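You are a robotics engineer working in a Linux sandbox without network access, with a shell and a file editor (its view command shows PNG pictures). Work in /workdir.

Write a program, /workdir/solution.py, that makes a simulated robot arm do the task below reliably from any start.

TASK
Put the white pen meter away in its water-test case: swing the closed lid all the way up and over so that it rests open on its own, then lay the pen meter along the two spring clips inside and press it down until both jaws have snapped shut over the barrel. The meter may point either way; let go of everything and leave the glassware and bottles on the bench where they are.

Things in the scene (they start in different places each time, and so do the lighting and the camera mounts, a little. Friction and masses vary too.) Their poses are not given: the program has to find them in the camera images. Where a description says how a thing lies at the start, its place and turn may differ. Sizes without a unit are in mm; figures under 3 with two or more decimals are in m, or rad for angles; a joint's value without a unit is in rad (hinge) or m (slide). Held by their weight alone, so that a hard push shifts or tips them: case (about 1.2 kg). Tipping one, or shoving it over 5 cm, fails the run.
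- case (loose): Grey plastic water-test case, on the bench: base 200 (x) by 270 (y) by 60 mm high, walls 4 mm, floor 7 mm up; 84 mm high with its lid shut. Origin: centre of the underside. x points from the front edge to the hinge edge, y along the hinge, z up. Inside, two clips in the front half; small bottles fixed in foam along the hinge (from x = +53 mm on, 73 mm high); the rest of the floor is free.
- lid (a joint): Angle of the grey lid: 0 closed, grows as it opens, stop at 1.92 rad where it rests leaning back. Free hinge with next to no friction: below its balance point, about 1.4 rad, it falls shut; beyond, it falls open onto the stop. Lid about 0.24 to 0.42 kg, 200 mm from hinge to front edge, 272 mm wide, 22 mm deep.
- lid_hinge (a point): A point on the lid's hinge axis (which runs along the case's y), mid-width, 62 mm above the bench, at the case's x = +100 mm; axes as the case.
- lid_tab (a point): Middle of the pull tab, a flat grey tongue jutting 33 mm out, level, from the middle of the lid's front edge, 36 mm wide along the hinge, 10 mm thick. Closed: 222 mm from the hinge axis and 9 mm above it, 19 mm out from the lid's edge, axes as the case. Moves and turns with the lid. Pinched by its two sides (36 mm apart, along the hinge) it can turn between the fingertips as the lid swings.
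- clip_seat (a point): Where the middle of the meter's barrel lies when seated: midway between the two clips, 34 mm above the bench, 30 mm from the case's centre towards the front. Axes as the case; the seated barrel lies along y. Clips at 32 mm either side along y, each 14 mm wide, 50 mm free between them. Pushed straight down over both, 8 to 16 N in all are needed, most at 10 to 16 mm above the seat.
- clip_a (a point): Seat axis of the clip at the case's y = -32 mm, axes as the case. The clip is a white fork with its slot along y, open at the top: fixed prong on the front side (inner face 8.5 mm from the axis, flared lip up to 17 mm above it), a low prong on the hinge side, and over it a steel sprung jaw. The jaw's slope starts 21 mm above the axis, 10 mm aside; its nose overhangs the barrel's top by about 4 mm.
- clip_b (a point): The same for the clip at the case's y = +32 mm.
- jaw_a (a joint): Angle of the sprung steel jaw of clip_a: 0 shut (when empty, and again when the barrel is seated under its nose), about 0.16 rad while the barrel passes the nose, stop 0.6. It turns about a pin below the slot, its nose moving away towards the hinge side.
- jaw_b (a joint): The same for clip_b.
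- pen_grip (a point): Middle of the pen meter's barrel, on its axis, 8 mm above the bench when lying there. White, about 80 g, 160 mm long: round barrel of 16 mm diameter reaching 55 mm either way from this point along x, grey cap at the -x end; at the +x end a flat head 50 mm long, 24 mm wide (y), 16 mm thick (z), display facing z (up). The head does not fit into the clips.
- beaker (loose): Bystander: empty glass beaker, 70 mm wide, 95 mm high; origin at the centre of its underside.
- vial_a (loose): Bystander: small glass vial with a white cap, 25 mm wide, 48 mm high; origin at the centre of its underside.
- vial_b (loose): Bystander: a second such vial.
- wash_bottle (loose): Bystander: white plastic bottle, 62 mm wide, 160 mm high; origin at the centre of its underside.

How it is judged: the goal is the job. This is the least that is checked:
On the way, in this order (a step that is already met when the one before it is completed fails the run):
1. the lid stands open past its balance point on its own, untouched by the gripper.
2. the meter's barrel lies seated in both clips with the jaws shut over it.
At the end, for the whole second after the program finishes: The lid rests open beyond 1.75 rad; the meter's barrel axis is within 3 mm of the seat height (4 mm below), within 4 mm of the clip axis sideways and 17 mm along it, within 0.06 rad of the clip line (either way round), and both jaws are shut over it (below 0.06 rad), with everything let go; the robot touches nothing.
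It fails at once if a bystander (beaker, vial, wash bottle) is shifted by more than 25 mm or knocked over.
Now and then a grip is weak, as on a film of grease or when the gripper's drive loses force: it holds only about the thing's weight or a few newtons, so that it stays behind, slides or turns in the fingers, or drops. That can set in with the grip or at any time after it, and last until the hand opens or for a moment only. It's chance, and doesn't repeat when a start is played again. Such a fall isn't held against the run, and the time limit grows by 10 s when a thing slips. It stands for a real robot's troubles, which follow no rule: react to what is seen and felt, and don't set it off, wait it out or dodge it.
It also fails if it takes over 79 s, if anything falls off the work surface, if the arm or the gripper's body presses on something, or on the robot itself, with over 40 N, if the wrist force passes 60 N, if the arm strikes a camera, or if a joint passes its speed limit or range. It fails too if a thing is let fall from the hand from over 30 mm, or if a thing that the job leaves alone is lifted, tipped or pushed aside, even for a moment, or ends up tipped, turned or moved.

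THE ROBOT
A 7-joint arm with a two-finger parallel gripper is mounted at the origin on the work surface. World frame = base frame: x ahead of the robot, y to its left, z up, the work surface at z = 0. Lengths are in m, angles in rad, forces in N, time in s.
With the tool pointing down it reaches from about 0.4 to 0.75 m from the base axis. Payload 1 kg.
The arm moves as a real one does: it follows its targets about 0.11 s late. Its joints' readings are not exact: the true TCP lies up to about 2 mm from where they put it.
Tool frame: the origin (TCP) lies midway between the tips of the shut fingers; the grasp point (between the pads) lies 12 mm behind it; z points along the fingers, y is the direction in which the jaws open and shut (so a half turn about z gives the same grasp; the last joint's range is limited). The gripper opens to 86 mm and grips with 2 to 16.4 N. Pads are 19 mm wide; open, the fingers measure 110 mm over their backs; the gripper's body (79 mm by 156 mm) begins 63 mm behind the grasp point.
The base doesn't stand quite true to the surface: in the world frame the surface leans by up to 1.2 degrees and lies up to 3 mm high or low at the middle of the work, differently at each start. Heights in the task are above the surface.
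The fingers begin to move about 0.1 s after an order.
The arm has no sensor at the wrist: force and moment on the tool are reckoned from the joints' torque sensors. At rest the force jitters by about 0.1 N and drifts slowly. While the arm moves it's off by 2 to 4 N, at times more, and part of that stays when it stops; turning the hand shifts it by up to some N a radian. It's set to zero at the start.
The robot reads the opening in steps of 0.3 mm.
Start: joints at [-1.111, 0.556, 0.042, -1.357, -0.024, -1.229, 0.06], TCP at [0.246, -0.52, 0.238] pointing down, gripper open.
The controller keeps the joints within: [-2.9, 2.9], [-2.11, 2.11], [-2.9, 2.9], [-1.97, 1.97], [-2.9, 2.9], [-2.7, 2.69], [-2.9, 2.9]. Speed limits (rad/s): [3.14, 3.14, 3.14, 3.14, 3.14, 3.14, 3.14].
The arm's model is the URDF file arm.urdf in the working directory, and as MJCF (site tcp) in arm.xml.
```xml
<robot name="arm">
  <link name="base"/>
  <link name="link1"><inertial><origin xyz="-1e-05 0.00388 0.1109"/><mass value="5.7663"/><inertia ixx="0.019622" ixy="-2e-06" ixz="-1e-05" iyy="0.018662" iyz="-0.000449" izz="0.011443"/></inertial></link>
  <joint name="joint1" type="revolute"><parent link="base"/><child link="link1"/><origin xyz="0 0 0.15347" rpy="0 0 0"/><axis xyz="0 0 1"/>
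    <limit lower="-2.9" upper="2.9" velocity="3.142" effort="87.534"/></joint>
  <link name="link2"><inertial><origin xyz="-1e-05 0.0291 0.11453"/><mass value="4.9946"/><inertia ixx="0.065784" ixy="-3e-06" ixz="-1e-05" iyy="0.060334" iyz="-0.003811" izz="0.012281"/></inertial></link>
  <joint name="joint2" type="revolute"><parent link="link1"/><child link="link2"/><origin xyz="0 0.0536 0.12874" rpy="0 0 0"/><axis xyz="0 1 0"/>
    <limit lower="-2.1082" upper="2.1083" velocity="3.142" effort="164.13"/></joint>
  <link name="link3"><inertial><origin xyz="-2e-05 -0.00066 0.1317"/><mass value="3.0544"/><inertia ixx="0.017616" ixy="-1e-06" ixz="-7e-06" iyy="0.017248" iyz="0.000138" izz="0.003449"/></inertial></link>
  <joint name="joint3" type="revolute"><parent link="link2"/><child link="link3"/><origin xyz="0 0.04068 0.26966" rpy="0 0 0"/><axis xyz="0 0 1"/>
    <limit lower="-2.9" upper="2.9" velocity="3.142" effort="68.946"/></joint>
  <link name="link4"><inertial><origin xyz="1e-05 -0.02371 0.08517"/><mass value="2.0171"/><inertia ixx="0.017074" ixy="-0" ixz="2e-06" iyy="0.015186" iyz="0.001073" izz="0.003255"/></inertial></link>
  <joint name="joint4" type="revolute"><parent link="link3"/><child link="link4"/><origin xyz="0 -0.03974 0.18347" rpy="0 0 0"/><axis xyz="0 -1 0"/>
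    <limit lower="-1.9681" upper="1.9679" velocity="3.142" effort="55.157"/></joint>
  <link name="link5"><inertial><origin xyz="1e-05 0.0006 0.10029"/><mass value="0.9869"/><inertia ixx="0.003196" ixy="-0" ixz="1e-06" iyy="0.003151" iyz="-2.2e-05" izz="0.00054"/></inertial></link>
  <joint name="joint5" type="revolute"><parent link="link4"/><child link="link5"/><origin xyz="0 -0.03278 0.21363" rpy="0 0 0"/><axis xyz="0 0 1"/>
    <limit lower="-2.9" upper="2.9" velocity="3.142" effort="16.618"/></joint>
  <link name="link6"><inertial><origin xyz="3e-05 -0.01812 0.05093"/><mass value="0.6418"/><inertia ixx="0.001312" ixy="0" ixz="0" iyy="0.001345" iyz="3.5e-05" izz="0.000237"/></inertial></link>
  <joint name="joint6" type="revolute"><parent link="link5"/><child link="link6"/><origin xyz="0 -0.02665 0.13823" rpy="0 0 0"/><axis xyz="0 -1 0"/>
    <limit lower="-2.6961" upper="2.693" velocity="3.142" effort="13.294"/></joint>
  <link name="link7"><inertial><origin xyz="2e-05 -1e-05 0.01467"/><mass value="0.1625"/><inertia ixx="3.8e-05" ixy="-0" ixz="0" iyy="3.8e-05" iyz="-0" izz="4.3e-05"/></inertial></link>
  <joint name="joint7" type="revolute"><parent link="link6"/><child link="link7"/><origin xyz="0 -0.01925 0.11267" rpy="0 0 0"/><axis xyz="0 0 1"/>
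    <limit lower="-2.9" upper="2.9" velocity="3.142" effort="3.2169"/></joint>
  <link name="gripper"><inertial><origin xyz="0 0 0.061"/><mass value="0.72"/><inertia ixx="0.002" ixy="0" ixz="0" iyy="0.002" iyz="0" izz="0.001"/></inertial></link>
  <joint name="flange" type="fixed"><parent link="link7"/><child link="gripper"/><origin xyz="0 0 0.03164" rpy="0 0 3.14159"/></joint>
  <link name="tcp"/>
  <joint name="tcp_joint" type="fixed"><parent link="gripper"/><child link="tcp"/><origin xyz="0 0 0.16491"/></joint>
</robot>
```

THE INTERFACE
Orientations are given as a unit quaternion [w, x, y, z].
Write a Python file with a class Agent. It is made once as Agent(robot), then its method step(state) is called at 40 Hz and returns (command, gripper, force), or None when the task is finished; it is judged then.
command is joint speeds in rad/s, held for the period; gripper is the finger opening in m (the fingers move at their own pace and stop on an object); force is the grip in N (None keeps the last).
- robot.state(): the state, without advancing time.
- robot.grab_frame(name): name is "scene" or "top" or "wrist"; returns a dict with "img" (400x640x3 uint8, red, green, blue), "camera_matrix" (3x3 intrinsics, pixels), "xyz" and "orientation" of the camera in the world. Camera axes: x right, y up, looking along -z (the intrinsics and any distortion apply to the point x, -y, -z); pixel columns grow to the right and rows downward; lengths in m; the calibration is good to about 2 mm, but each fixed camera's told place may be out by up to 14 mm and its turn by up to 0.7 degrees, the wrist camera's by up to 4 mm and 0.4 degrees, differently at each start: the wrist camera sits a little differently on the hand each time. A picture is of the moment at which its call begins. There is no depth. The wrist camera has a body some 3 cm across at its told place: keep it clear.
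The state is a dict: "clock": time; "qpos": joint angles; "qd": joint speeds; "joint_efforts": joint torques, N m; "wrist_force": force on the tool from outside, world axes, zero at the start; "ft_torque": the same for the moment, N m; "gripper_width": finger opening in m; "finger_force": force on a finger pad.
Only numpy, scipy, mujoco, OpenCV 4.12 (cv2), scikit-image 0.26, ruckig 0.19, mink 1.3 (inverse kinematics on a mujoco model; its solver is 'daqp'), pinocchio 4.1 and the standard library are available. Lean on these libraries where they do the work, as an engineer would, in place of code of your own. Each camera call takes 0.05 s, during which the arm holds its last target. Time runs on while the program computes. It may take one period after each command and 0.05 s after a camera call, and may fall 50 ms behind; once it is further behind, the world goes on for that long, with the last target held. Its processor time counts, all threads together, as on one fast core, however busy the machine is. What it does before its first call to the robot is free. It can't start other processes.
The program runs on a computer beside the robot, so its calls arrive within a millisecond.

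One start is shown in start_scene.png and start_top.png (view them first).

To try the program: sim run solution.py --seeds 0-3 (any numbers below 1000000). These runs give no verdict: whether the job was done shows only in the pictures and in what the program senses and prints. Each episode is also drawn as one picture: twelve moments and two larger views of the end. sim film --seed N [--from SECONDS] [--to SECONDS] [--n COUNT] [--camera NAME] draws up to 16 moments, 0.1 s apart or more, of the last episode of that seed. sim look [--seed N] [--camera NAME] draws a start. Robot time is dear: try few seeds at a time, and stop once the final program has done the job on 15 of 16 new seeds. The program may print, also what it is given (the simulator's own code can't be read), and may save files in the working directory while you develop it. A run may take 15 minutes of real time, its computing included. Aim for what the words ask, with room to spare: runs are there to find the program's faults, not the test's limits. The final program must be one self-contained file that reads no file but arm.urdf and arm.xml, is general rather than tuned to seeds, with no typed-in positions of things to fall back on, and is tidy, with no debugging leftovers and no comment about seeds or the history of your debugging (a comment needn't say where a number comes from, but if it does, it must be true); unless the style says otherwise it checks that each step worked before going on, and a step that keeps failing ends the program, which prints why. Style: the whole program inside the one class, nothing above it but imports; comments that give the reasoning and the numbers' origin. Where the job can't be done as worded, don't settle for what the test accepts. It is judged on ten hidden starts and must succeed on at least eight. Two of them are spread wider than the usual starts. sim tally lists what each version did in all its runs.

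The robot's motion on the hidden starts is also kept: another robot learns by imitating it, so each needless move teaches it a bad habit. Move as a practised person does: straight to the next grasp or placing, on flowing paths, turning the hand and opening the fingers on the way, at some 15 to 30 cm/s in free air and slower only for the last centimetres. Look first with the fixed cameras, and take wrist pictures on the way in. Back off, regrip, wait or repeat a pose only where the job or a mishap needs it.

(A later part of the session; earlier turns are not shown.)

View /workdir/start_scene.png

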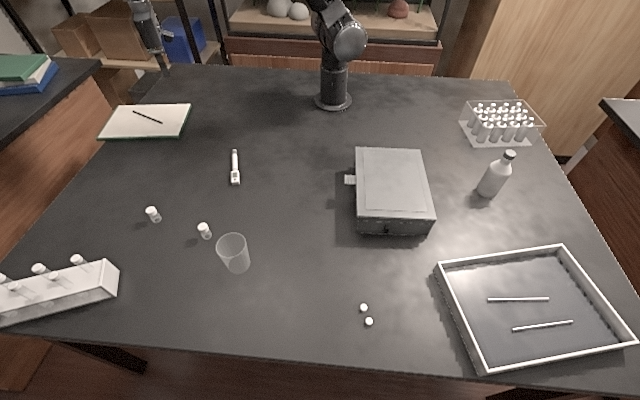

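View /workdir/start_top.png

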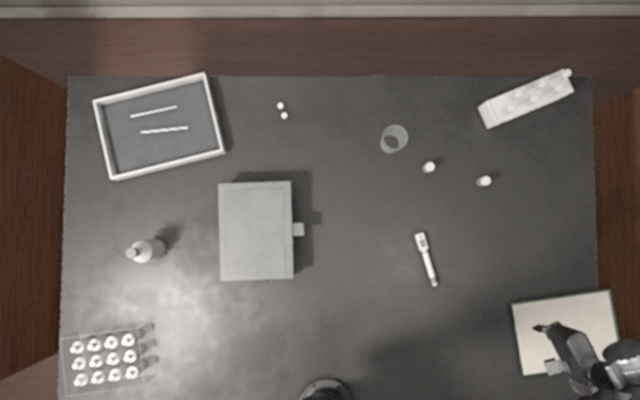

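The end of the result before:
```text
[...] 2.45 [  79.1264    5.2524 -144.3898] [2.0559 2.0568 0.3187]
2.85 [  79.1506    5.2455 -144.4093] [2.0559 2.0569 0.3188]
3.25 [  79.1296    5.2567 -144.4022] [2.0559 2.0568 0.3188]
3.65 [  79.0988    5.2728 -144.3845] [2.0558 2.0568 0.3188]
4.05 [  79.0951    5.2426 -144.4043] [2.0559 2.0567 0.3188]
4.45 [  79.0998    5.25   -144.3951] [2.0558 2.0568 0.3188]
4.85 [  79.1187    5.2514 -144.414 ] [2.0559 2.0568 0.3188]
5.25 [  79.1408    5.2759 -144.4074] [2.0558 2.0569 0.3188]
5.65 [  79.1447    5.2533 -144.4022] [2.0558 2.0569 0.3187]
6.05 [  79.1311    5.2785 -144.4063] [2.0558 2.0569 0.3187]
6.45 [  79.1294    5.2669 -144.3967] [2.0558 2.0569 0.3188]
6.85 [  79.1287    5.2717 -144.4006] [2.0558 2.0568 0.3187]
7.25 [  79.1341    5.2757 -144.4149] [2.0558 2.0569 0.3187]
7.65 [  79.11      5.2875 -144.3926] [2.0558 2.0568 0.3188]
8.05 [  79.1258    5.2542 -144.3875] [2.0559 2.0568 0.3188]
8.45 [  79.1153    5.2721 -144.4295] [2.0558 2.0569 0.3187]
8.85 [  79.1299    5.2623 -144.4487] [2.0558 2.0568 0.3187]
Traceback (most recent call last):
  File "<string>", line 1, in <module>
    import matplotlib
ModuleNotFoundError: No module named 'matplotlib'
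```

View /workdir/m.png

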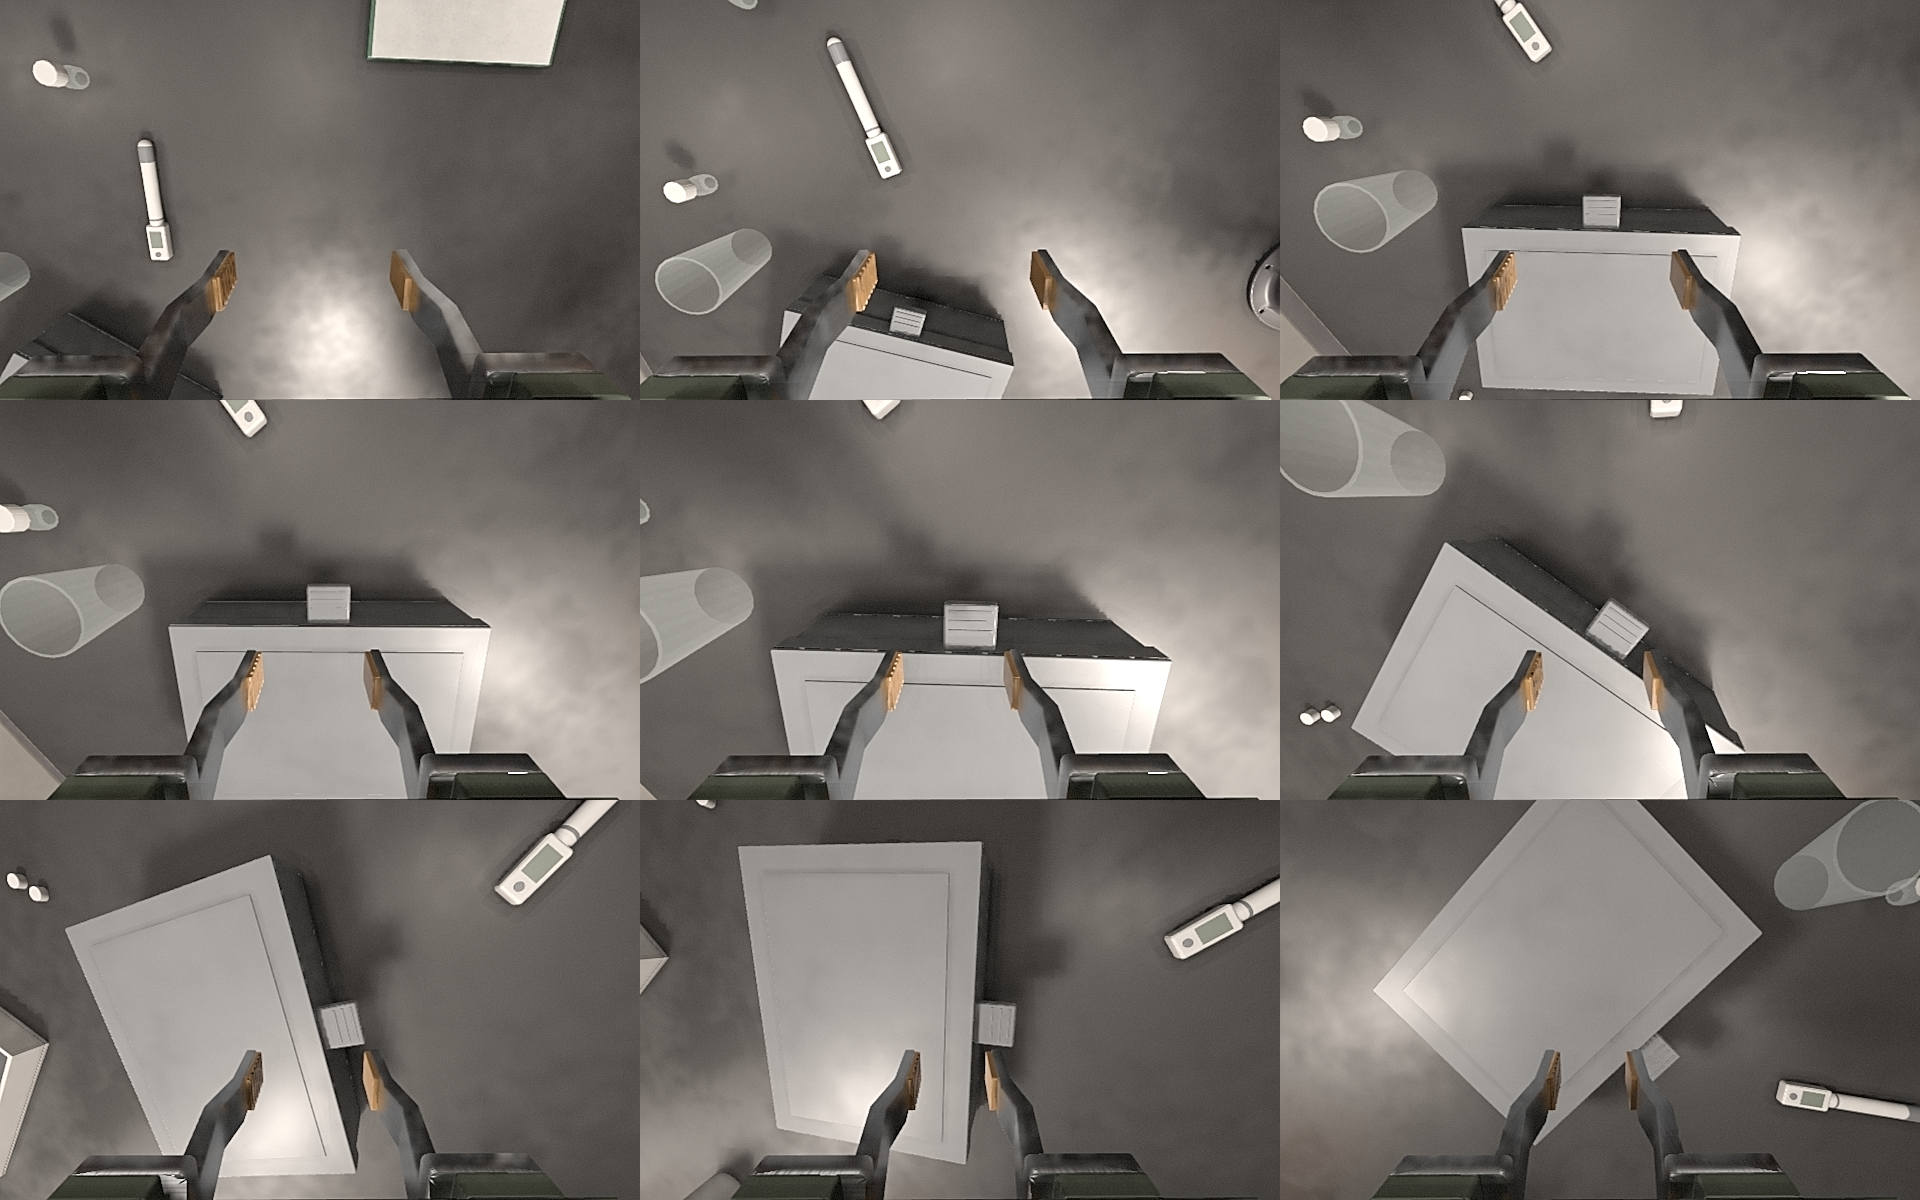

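```bash
cd /workdir; cat > t5.py <<'E'
import pickle,glob,numpy as np,mujoco,cv2
from scipy.spatial.transform import Rotation as R
from scipy.optimize import least_squares
np.set_printoptions(precision=2,suppress=True,linewidth=170)
m=mujoco.MjModel.from_xml_path('arm.xml');d=mujoco.MjData(m)
def fk(q):
    d.qpos[:]=q;mujoco.mj_kinematics(m,d);return d.site_xpos[0].copy(),d.site_xmat[0].reshape(3,3).copy()
outs=[]
for fn in sorted(glob.glob('data/p_*')):
    log,fr=pickle.load(open(fn,'rb'))
    t=np.array([l[0]['clock'] for l in log]);Q=np.array([l[2] for l in log]);M=np.array([l[0]['qpos'] for l in log])
    tt=np.c_[t[1:],t[1:]+.025].ravel();QQ=np.stack([Q[:-1],Q[1:]],1).reshape(-1,7)
    for j in range(7):
        r=[(np.std((np.interp(t-L,tt,QQ[:,j])-M[:,j])[30:]),L) for L in np.arange(.06,.15,.002)];s,L=min(r);e=np.interp(t-L,tt,QQ[:,j])-M[:,j];print(j,'%.4f %.3f'%(s,L),e[3::20]*1e3)
    c0=[.5887,.0274,0,0,0,1.0996] if M[0,1]>.56 else [.4449,.1488,0,0,0,1.885]
    F=[(st,f,cv2.GaussianBlur(cv2.cvtColor(f['img'],cv2.COLOR_RGB2GRAY).astype(np.float32),(0,0),.8),*fk(st['qpos'])) for n,st,f in fr[6:]]
    def model(g):
        xf,xb,w,xt,wt,zt=np.array([-.103,.1,.136,-.136,.018,.076])+g
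        S=[((xf,-w,.084),(xb,-w,.084),10),((xb,-w,.084),(xb,w,.084),12),((xb,w,.084),(xf,w,.084),10),((xf,w,.084),(xf,.03,.084),6),((xf,-.03,.084),(xf,-w,.084),6),((-.108,wt,zt),(xt,wt,zt),3),((xt,wt,zt),(xt,-wt,zt),3),((xt,-wt,zt),(-.108,-wt,zt),3)]
        P=[];T=[]
        for a,b,n in S:
            a=np.array(a);b=np.array(b)
            for u in (np.arange(n)+.5)/n:P.append(a+u*(b-a));T.append((b-a)/np.linalg.norm(b-a))
        return np.array(P),np.array(T)
    def pw(x,fi,W):
        st,f,g,p,Rt=fi
        Rc=R.from_rotvec(Rt@x[9:12]).as_matrix()@R.from_quat(f['orientation'],scalar_first=True).as_matrix()*[1,-1,-1]
        c=(W-f['xyz']-Rt@x[6:9])@Rc;c=c[:,:2]/c[:,2:];c=c*(1+x[19]+x[18]*(c**2).sum(1))[:,None]
        K=f['camera_matrix'];return c*K[0,0]+K[:2,2]
    pr=lambda x,fi,P:pw(x,fi,x[:3]+(R.from_rotvec([x[3],x[4],0])*R.from_euler('z',x[5])).apply(P))
    x=np.r_[c0,np.zeros(14)];x0=x.copy()
    for it,rg in enumerate((20,14,8,4,3,3)):
        P,T=model(x[12:18]);obs=[]
        for fi in F:
            u=pr(x,fi,P);tg=pr(x,fi,P+T*1e-4)-u;tg/=np.linalg.norm(tg,axis=1)[:,None];n=np.c_[tg[:,1],-tg[:,0]]
            k=np.arange(-rg-1,rg+1.01,.25);G=(u[:,None,None]+n[:,None,None]*k[None,:,None,None]+tg[:,None,None]*np.arange(-3,4)[None,None,:,None]).astype(np.float32)
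            pf=cv2.remap(fi[2],G.reshape(len(P),-1,2),None,cv2.INTER_CUBIC).reshape(len(P),len(k),-1).mean(2);gr=pf[:,8:]-pf[:,:-8];i=gr.argmax(1)
            ok=(gr.max(1)>15)&(u>10).all(1)&(u<[630,385]).all(1)&(i>0)&(i<gr.shape[1]-1)
            obs.append((ok,u+n*k[4:-4][i][:,None],n))
        def res(x):
            P=model(x[12:18])[0]
            return np.concatenate([((pr(x,fi,P)-mm)*n).sum(1)[ok] for fi,(ok,mm,n) in zip(F,obs)]+[(x-x0)[6:]/np.r_[[.01]*3,[.02]*3,[.01 if it>2 else 1e-5]*6,.3 if it>2 else 1e-4,.03 if it>2 else 1e-5]])
        s=least_squares(res,x,loss='cauchy',f_scale=rg/6,x_scale=.01,max_nfev=40);x=s.x
    print('case',x[:3]*1e3,np.degrees(x[3:6]),'cam',x[6:9]*1e3,np.degrees(x[9:12]),'geo',x[12:18]*1e3,'k1,f',x[18:]*100,'med',np.median(abs(s.fun)))
    for fi in (F[0],F[-3]):
        st,f,g,p,Rt=fi
        a=cv2.resize(f['img'][230:325,190:430,::-1],None,fx=5,fy=5,interpolation=cv2.INTER_CUBIC)
        for sg in(-1,1):
            P=np.array([[xx,sg*st['gripper_width']/2,z] for xx,z in((.0095,0),(-.0095,0),(-.0095,-.024),(.0095,-.024))])
            cv2.polylines(a,[((pw(x,fi,p+P@Rt.T)-[190,230]+.5)*5).astype(np.int32)],True,(0,255,0))
        outs.append(a)
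    pickle.dump(x,open(fn.replace('p_','x_'),'wb'))
cv2.imwrite('m.png',np.vstack(outs))
E
python t5.py
```

View /workdir/m.png

```text
0 0.0021 0.104 [ 6.49 -1.23  4.83 -0.85 -0.95 -0.21 -0.46 -1.28  0.14 -4.74 -0.98  4.02 -0.18  0.02  0.7  -0.16]
1 0.0039 0.144 [-9.49 14.72 13.95 11.57 13.78 15.27  4.75  9.97 11.58 11.57  7.41 13.58  6.71  7.79  3.94 12.49]
2 0.0032 0.116 [-7.49  1.9  -2.64  6.81  7.3   5.59  2.1   1.61 -0.61  4.46  2.49 -0.34  0.44  6.6   2.37  3.19]
3 0.0039 0.130 [-20.5   -0.17  -5.89  -8.66  -5.98  -5.61  -7.14  -9.83  -4.41  -8.37  -4.46  -5.82  -7.43 -12.35 -15.66  -9.44]
4 0.0027 0.132 [ 1.85  1.29 -0.12 -0.01 -2.41  0.32  1.9   2.57  6.13  5.98 -1.77  4.81  4.49 -2.55  4.66  0.53]
5 0.0022 0.112 [21.4  -1.59  3.01  0.25 -2.3  -1.55 -3.54  2.07 -2.9   2.82  0.6  -1.14 -0.96  1.34  3.71 -0.73]
6 0.0085 0.104 [ -0.13  -4.07  18.79  -6.15  -0.32   0.26  -0.02   0.11   5.6  -24.43   3.72   1.56   8.64   4.4   -8.65   0.28]
case [582.47  25.52   1.26] [ 0.51 -0.19 63.69] cam [ 3.46 -3.35  0.69] [-0.33  0.09 -0.57] geo [-0.27  0.43 -0.08 -0.11 -0.17 -0.17] k1,f [-0.21  0.17] med 0.2337807670080185
0 0.0029 0.106 [ 2.92 -2.95  2.78 -5.04 -3.21 -1.31 -0.24 -0.3  -3.19 -8.61 -4.55  0.66 -1.32 -1.36 -0.67 -0.95]
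1 0.0057 0.130 [ 0.16  7.81  7.52  5.    8.72  3.46 -5.28  0.09 -1.75 -3.7   1.86  1.76 -6.57 -5.78 -5.6  -0.12]
2 0.0029 0.132 [-2.94  2.3  -0.21  6.92  7.48  2.87  2.37  1.03  0.34  5.35  7.35  5.54  1.91  6.16  1.25  4.52]
3 0.0036 0.120 [-0.68  6.39 -1.71 -0.96  1.52  0.47  0.03 -0.84  2.35 -0.59  3.43  4.03 -0.85 -5.86  2.29 -0.51]
4 0.0024 0.132 [-1.05  1.25 -0.89 -1.2  -2.39  0.08  1.78  1.95 -1.46  1.45 -0.91  2.7   1.74 -1.14  3.21  0.18]
5 0.0024 0.112 [ 0.96 -2.42  4.9   0.2   0.08 -0.41 -3.75  2.38 -1.7  -3.88  0.61 -2.5   1.5   3.04 -1.07  0.13]
6 0.0080 0.104 [  1.11  -2.47  13.18  -5.     0.13   0.47  -0.87  -0.15   7.66 -26.     3.5    2.3    9.28   4.77  -8.34   0.19]
case [456.53 132.86   1.25] [ -0.06   0.79 106.62] cam [ 2.74  0.71 -0.08] [-0.13  0.17 -0.75] geo [-0.37  0.39  0.02 -0.01 -0.27 -0.34] k1,f [-0.26 -0.09] med 0.027342481266277495
```

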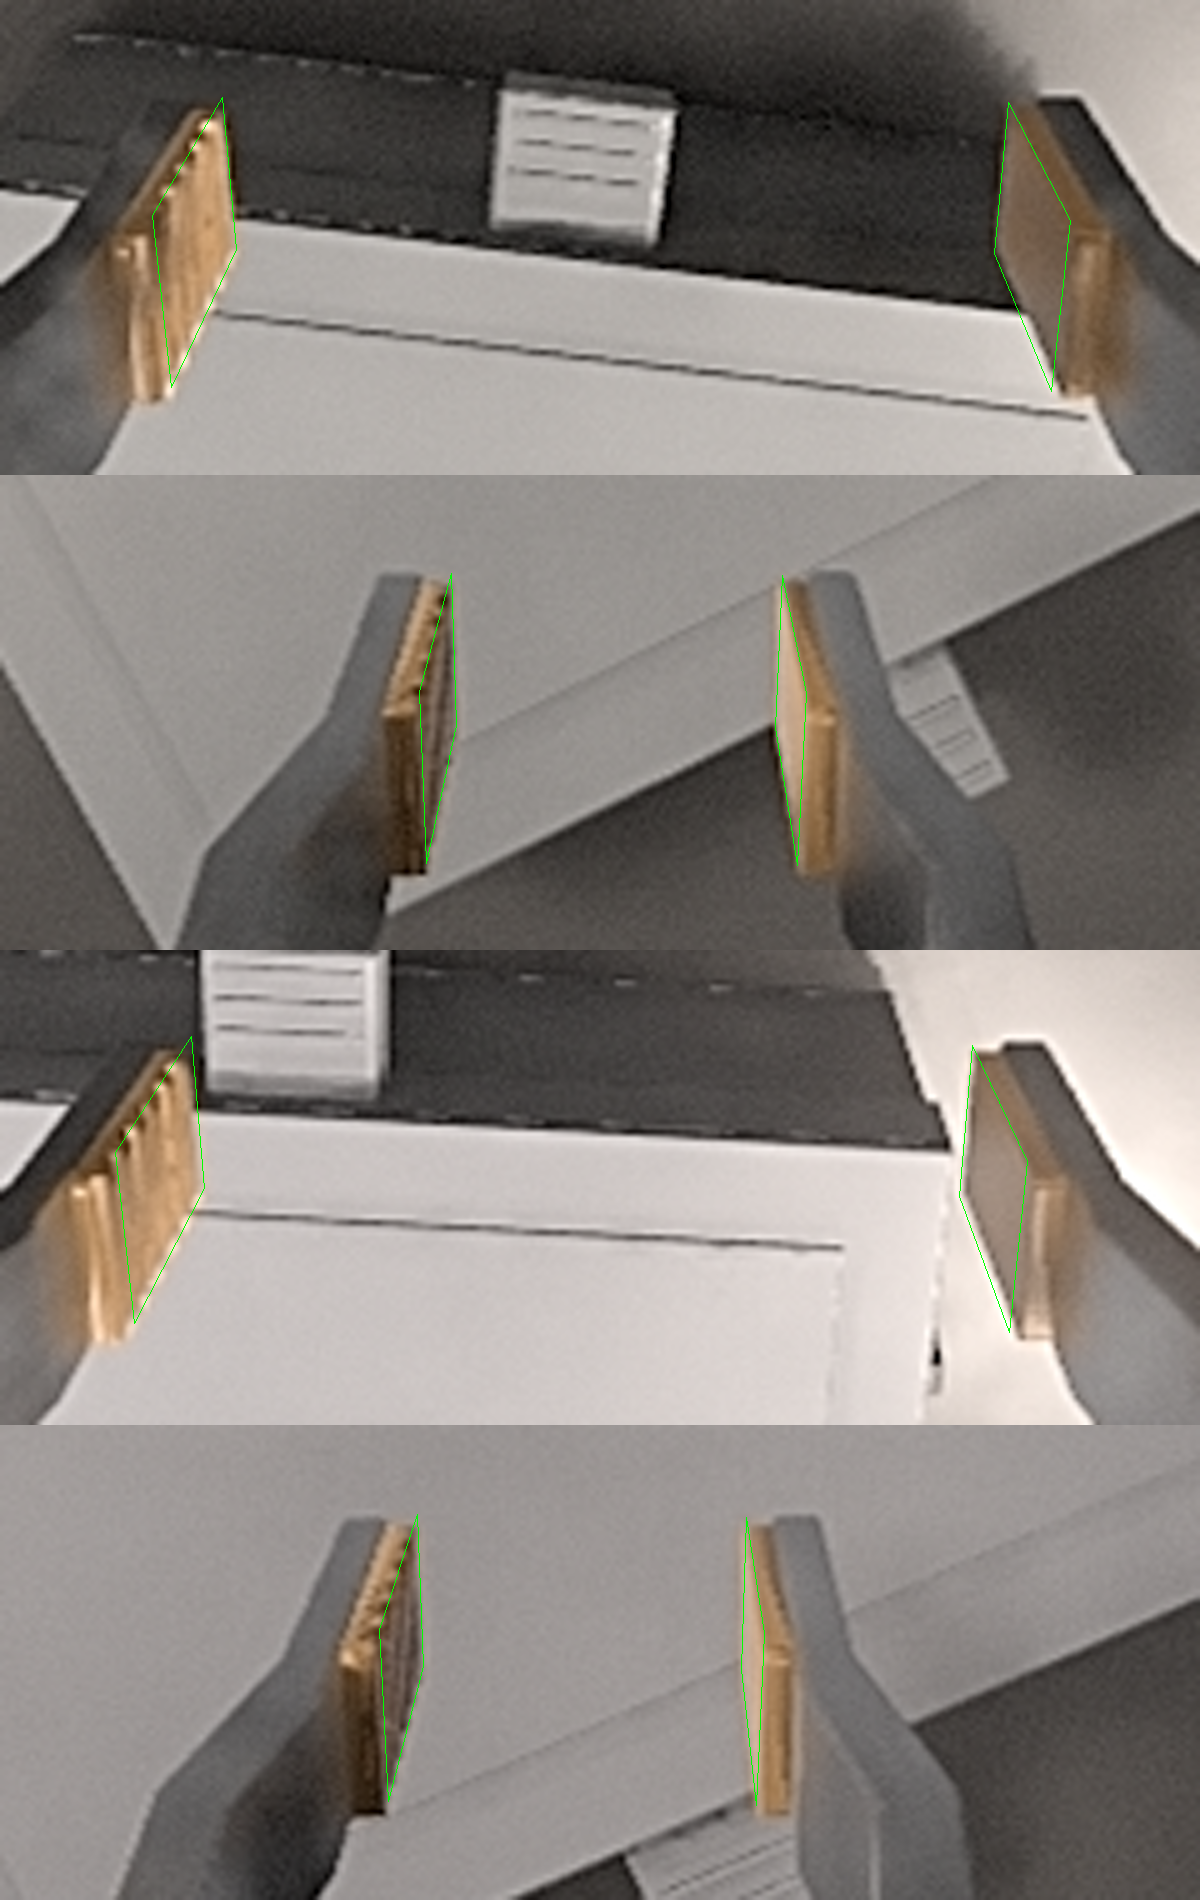

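```bash
cd /workdir; cat > t6.py <<'E'
import pickle,glob,numpy as np,mujoco,cv2,mink
from scipy.spatial.transform import Rotation as R
np.set_printoptions(precision=3,suppress=True,linewidth=170)
log,fr=pickle.load(open(sorted(glob.glob('data/p_*'))[0],'rb'))
a=cv2.resize(fr[5][2]['img'][25:190,170:280,::-1],None,fx=6,fy=6,interpolation=cv2.INTER_CUBIC)
b=cv2.resize(fr[17][2]['img'][30:195,500:640,::-1],None,fx=6,fy=6,interpolation=cv2.INTER_CUBIC)
cv2.imwrite('m.png',np.hstack([a,b]))
m=mujoco.MjModel.from_xml_path('arm.xml');c=mink.Configuration(m)
t=mink.FrameTask('tcp','site',1.,.2);p=mink.PostureTask(m,[0,0,.005,0,0,0,0]);p.set_target(np.zeros(7));lim=[mink.ConfigurationLimit(m,gain=.2,min_distance_from_limits=.03)]
for z in (.003,.028,.06,.27):
  for rs in (np.arange(.55,.379,-.002),np.arange(.55,.801,.002)):
    c.update(np.array([0,.556,0,-1.357,0,-1.229,0]))
    for i,r in enumerate(rs):
        t.set_target(mink.SE3.from_rotation_and_translation(mink.SO3.from_matrix(np.diag([1.,-1,-1])),np.array([r,0,z])))
        for _ in range(30 if i==0 else 2): c.integrate_inplace(mink.solve_ik(c,[t,p],.025,'daqp',1e-4,limits=lim),.025)
        if i%10==5 and (r<.49 or r>.71):print(z,round(r,3),c.q,t.compute_error(c))
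E
python t6.py
```

View /workdir/m.png

```text
0.003 0.48 [ 0.056  0.739 -0.008 -1.882  0.011 -0.521  0.041] [-0. -0.  0. -0.  0.  0.]
0.003 0.46 [ 0.079  0.724 -0.037 -1.933  0.052 -0.486  0.005] [-0.  0.  0. -0.  0.  0.]
0.003 0.44 [ 0.179  0.745 -0.179 -1.938  0.264 -0.481 -0.188] [-0.  0.  0. -0.  0. -0.]
0.003 0.42 [ 0.287  0.784 -0.341 -1.938  0.51  -0.505 -0.415] [-0.     0.    -0.    -0.     0.001 -0.   ]
0.003 0.4 [ 0.4    0.849 -0.526 -1.938  0.776 -0.568 -0.658] [-0.     0.    -0.    -0.     0.001 -0.   ]
0.003 0.38 [ 0.527  0.973 -0.767 -1.938  1.071 -0.713 -0.917] [-0.     0.     0.    -0.     0.002  0.   ]
0.003 0.72 [ 0.029  1.123  0.01  -0.938 -0.011 -1.081  0.039] [ 0.  0.  0.  0. -0. -0.]
0.003 0.74 [ 0.029  1.174  0.012 -0.819 -0.012 -1.149  0.038] [ 0.  0.  0.  0. -0. -0.]
0.003 0.76 [ 0.028  1.234  0.013 -0.68  -0.013 -1.227  0.037] [ 0.  0.  0.  0. -0. -0.]
0.003 0.78 [ 0.027  1.31   0.017 -0.508 -0.017 -1.324  0.036] [ 0.  0.  0.  0. -0.  0.]
0.003 0.8 [ 0.027  1.429  0.029 -0.233 -0.029 -1.48   0.034] [ 0.  0. -0.  0. -0.  0.]
0.028 0.48 [ 0.055  0.69  -0.007 -1.875  0.008 -0.577  0.043] [-0. -0.  0. -0.  0.  0.]
0.028 0.46 [ 0.072  0.67  -0.028 -1.93   0.034 -0.542  0.021] [-0.  0.  0. -0.  0.  0.]
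0.028 0.44 [ 0.176  0.688 -0.173 -1.938  0.216 -0.534 -0.145] [-0.  0.  0. -0.  0. -0.]
0.028 0.42 [ 0.293  0.727 -0.343 -1.938  0.442 -0.551 -0.352] [-0.     0.     0.    -0.     0.001 -0.   ]
0.028 0.4 [ 0.411  0.79  -0.532 -1.938  0.689 -0.603 -0.578] [-0.     0.     0.    -0.     0.001 -0.   ]
0.028 0.38 [ 0.537  0.905 -0.765 -1.938  0.969 -0.722 -0.829] [-0.     0.     0.    -0.     0.002 -0.   ]
0.028 0.72 [ 0.03   1.092  0.01  -0.929 -0.01  -1.12   0.039] [ 0.  0.  0.  0. -0. -0.]
0.028 0.74 [ 0.029  1.145  0.011 -0.809 -0.011 -1.188  0.038] [ 0.  0.  0.  0. -0. -0.]
0.028 0.76 [ 0.028  1.206  0.013 -0.67  -0.013 -1.266  0.037] [ 0.  0.  0.  0. -0.  0.]
0.028 0.78 [ 0.027  1.284  0.017 -0.494 -0.017 -1.364  0.036] [ 0.  0.  0.  0. -0.  0.]
0.028 0.8 [ 0.027  1.411  0.032 -0.202 -0.031 -1.528  0.034] [ 0.  0. -0.  0. -0.  0.]
0.06 0.48 [ 0.055  0.629 -0.006 -1.861  0.006 -0.652  0.045] [-0. -0.  0. -0.  0.  0.]
0.06 0.46 [ 0.061  0.603 -0.011 -1.921  0.011 -0.618  0.042] [-0.  0.  0. -0.  0.  0.]
0.06 0.44 [ 0.156  0.611 -0.142 -1.938  0.144 -0.602 -0.079] [-0. -0.  0. -0.  0. -0.]
0.06 0.42 [ 0.284  0.647 -0.323 -1.938  0.34  -0.61  -0.259] [-0.     0.     0.    -0.     0.001 -0.   ]
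0.06 0.4 [ 0.411  0.705 -0.515 -1.938  0.56  -0.645 -0.46 ] [-0.     0.     0.    -0.     0.001 -0.   ]
0.06 0.38 [ 0.539  0.804 -0.738 -1.938  0.813 -0.73  -0.692] [-0.     0.     0.    -0.     0.002 -0.   ]
0.06 0.72 [ 0.03   1.055  0.01  -0.911 -0.01  -1.175  0.038] [ 0.  0.  0.  0. -0. -0.]
0.06 0.74 [ 0.029  1.11   0.012 -0.789 -0.011 -1.242  0.037] [ 0.  0.  0.  0. -0. -0.]
0.06 0.76 [ 0.028  1.174  0.014 -0.646 -0.013 -1.321  0.036] [ 0.  0.  0.  0. -0.  0.]
0.06 0.78 [ 0.027  1.256  0.018 -0.462 -0.017 -1.423  0.035] [ 0.  0. -0.  0. -0.  0.]
0.06 0.8 [ 0.028  1.407  0.04  -0.119 -0.04  -1.615  0.033] [ 0.    -0.    -0.     0.    -0.001 -0.   ]
0.27 0.48 [ 0.054  0.344 -0.005 -1.604  0.002 -1.193  0.049] [-0.  0.  0. -0.  0.  0.]
0.27 0.46 [ 0.056  0.303 -0.004 -1.664  0.001 -1.175  0.051] [-0.  0.  0. -0.  0.  0.]
0.27 0.44 [ 0.058  0.262 -0.004 -1.721  0.001 -1.159  0.054] [-0.  0.  0. -0.  0.  0.]
0.27 0.42 [ 0.061  0.221 -0.004 -1.775  0.001 -1.145  0.057] [-0.  0.  0. -0.  0.  0.]
0.27 0.4 [ 0.064  0.179 -0.004 -1.828  0.001 -1.134  0.06 ] [-0.  0.  0.  0.  0.  0.]
0.27 0.38 [ 0.067  0.138 -0.004 -1.879  0.001 -1.125  0.063] [-0.  0.  0.  0.  0.  0.]
0.27 0.72 [ 0.03   0.95   0.014 -0.524 -0.012 -1.668  0.037] [ 0.  0. -0.  0. -0.  0.]
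0.27 0.74 [ 0.029  1.059  0.023 -0.292 -0.021 -1.79   0.036] [ 0.  0. -0.  0. -0.  0.]
0.27 0.76 [ 0.019  1.116  0.09  -0.168 -0.078 -1.851  0.049] [ 0.009 -0.003 -0.004 -0.006 -0.008 -0.013]
0.27 0.78 [-0.174  1.014  0.976 -0.429 -0.815 -1.856  0.207] [ 0.02   0.003 -0.009 -0.007 -0.    -0.011]
0.27 0.8 [-0.054  1.104  1.546  0.019 -1.552 -1.957 -0.072] [ 0.023 -0.001  0.002  0.002 -0.08  -0.002]
```

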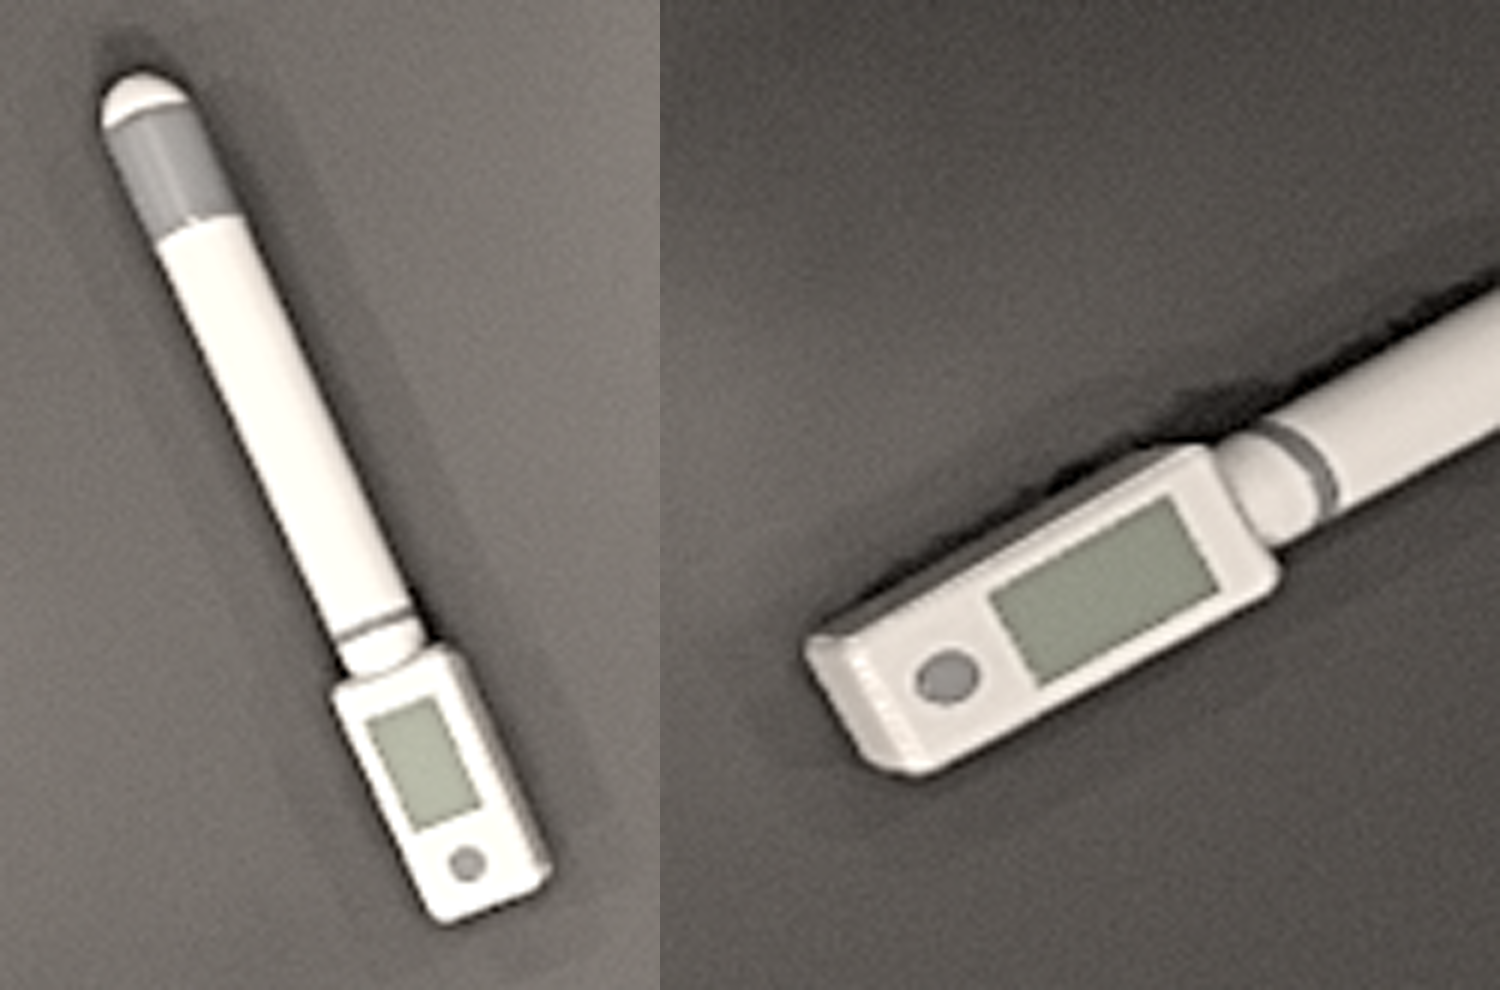

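```bash
cd /workdir; cat > t7.py <<'E'
import pickle,glob,numpy as np,mujoco,cv2
from scipy.spatial.transform import Rotation as R
from scipy.optimize import least_squares
np.set_printoptions(precision=2,suppress=True,linewidth=170)
m=mujoco.MjModel.from_xml_path('arm.xml');d=mujoco.MjData(m)
fn=sorted(glob.glob('data/p_*'))[0];log,fr=pickle.load(open(fn,'rb'));x=pickle.load(open(fn.replace('p_','x_'),'rb'))
out=[];c=None
for i in (4,3,5,6,17,19,21):
    n,st,f=fr[i];d.qpos[:]=st['qpos'];mujoco.mj_kinematics(m,d);Rt=d.site_xmat[0].reshape(3,3)
    Rc=R.from_rotvec(Rt@x[9:12]).as_matrix()@R.from_quat(f['orientation'],scalar_first=True).as_matrix()*[1,-1,-1];p=f['xyz']+Rt@x[6:9]
    z=.016+x[2]+x[3]*-.33
    W=lambda o,ex,ey,s:cv2.warpPerspective(f['img'][...,::-1],f['camera_matrix']@Rc.T@np.c_[ex,ey,o-p],s,flags=cv2.INTER_CUBIC|cv2.WARP_INVERSE_MAP)
    if c is None:
        a=W(np.r_[.48,-.42,z],[.001,0,0],[0,.001,0],(110,220));pts=np.argwhere(a[...,0]>205)[:,::-1]*.001+[.48,-.42];c=pts.mean(0);e=np.linalg.svd(pts-c)[2][0];e*=np.sign(e[1]);print(c,e)
    ex=np.r_[e,0];ey=np.r_[-e[1],e[0],0]
    a=W(np.r_[c,z]-.095*ex-.016*ey,ex/8000,ey/8000,(1520,256))
    for k in range(0,1520,80):cv2.line(a,(k,0),(k,15),(0,255,0))
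    out.append(a)
cv2.imwrite('m.png',np.vstack(out))
E
python t7.py
```

View /workdir/m.png

```text
[ 0.53 -0.31] [-0.16  0.99]
```

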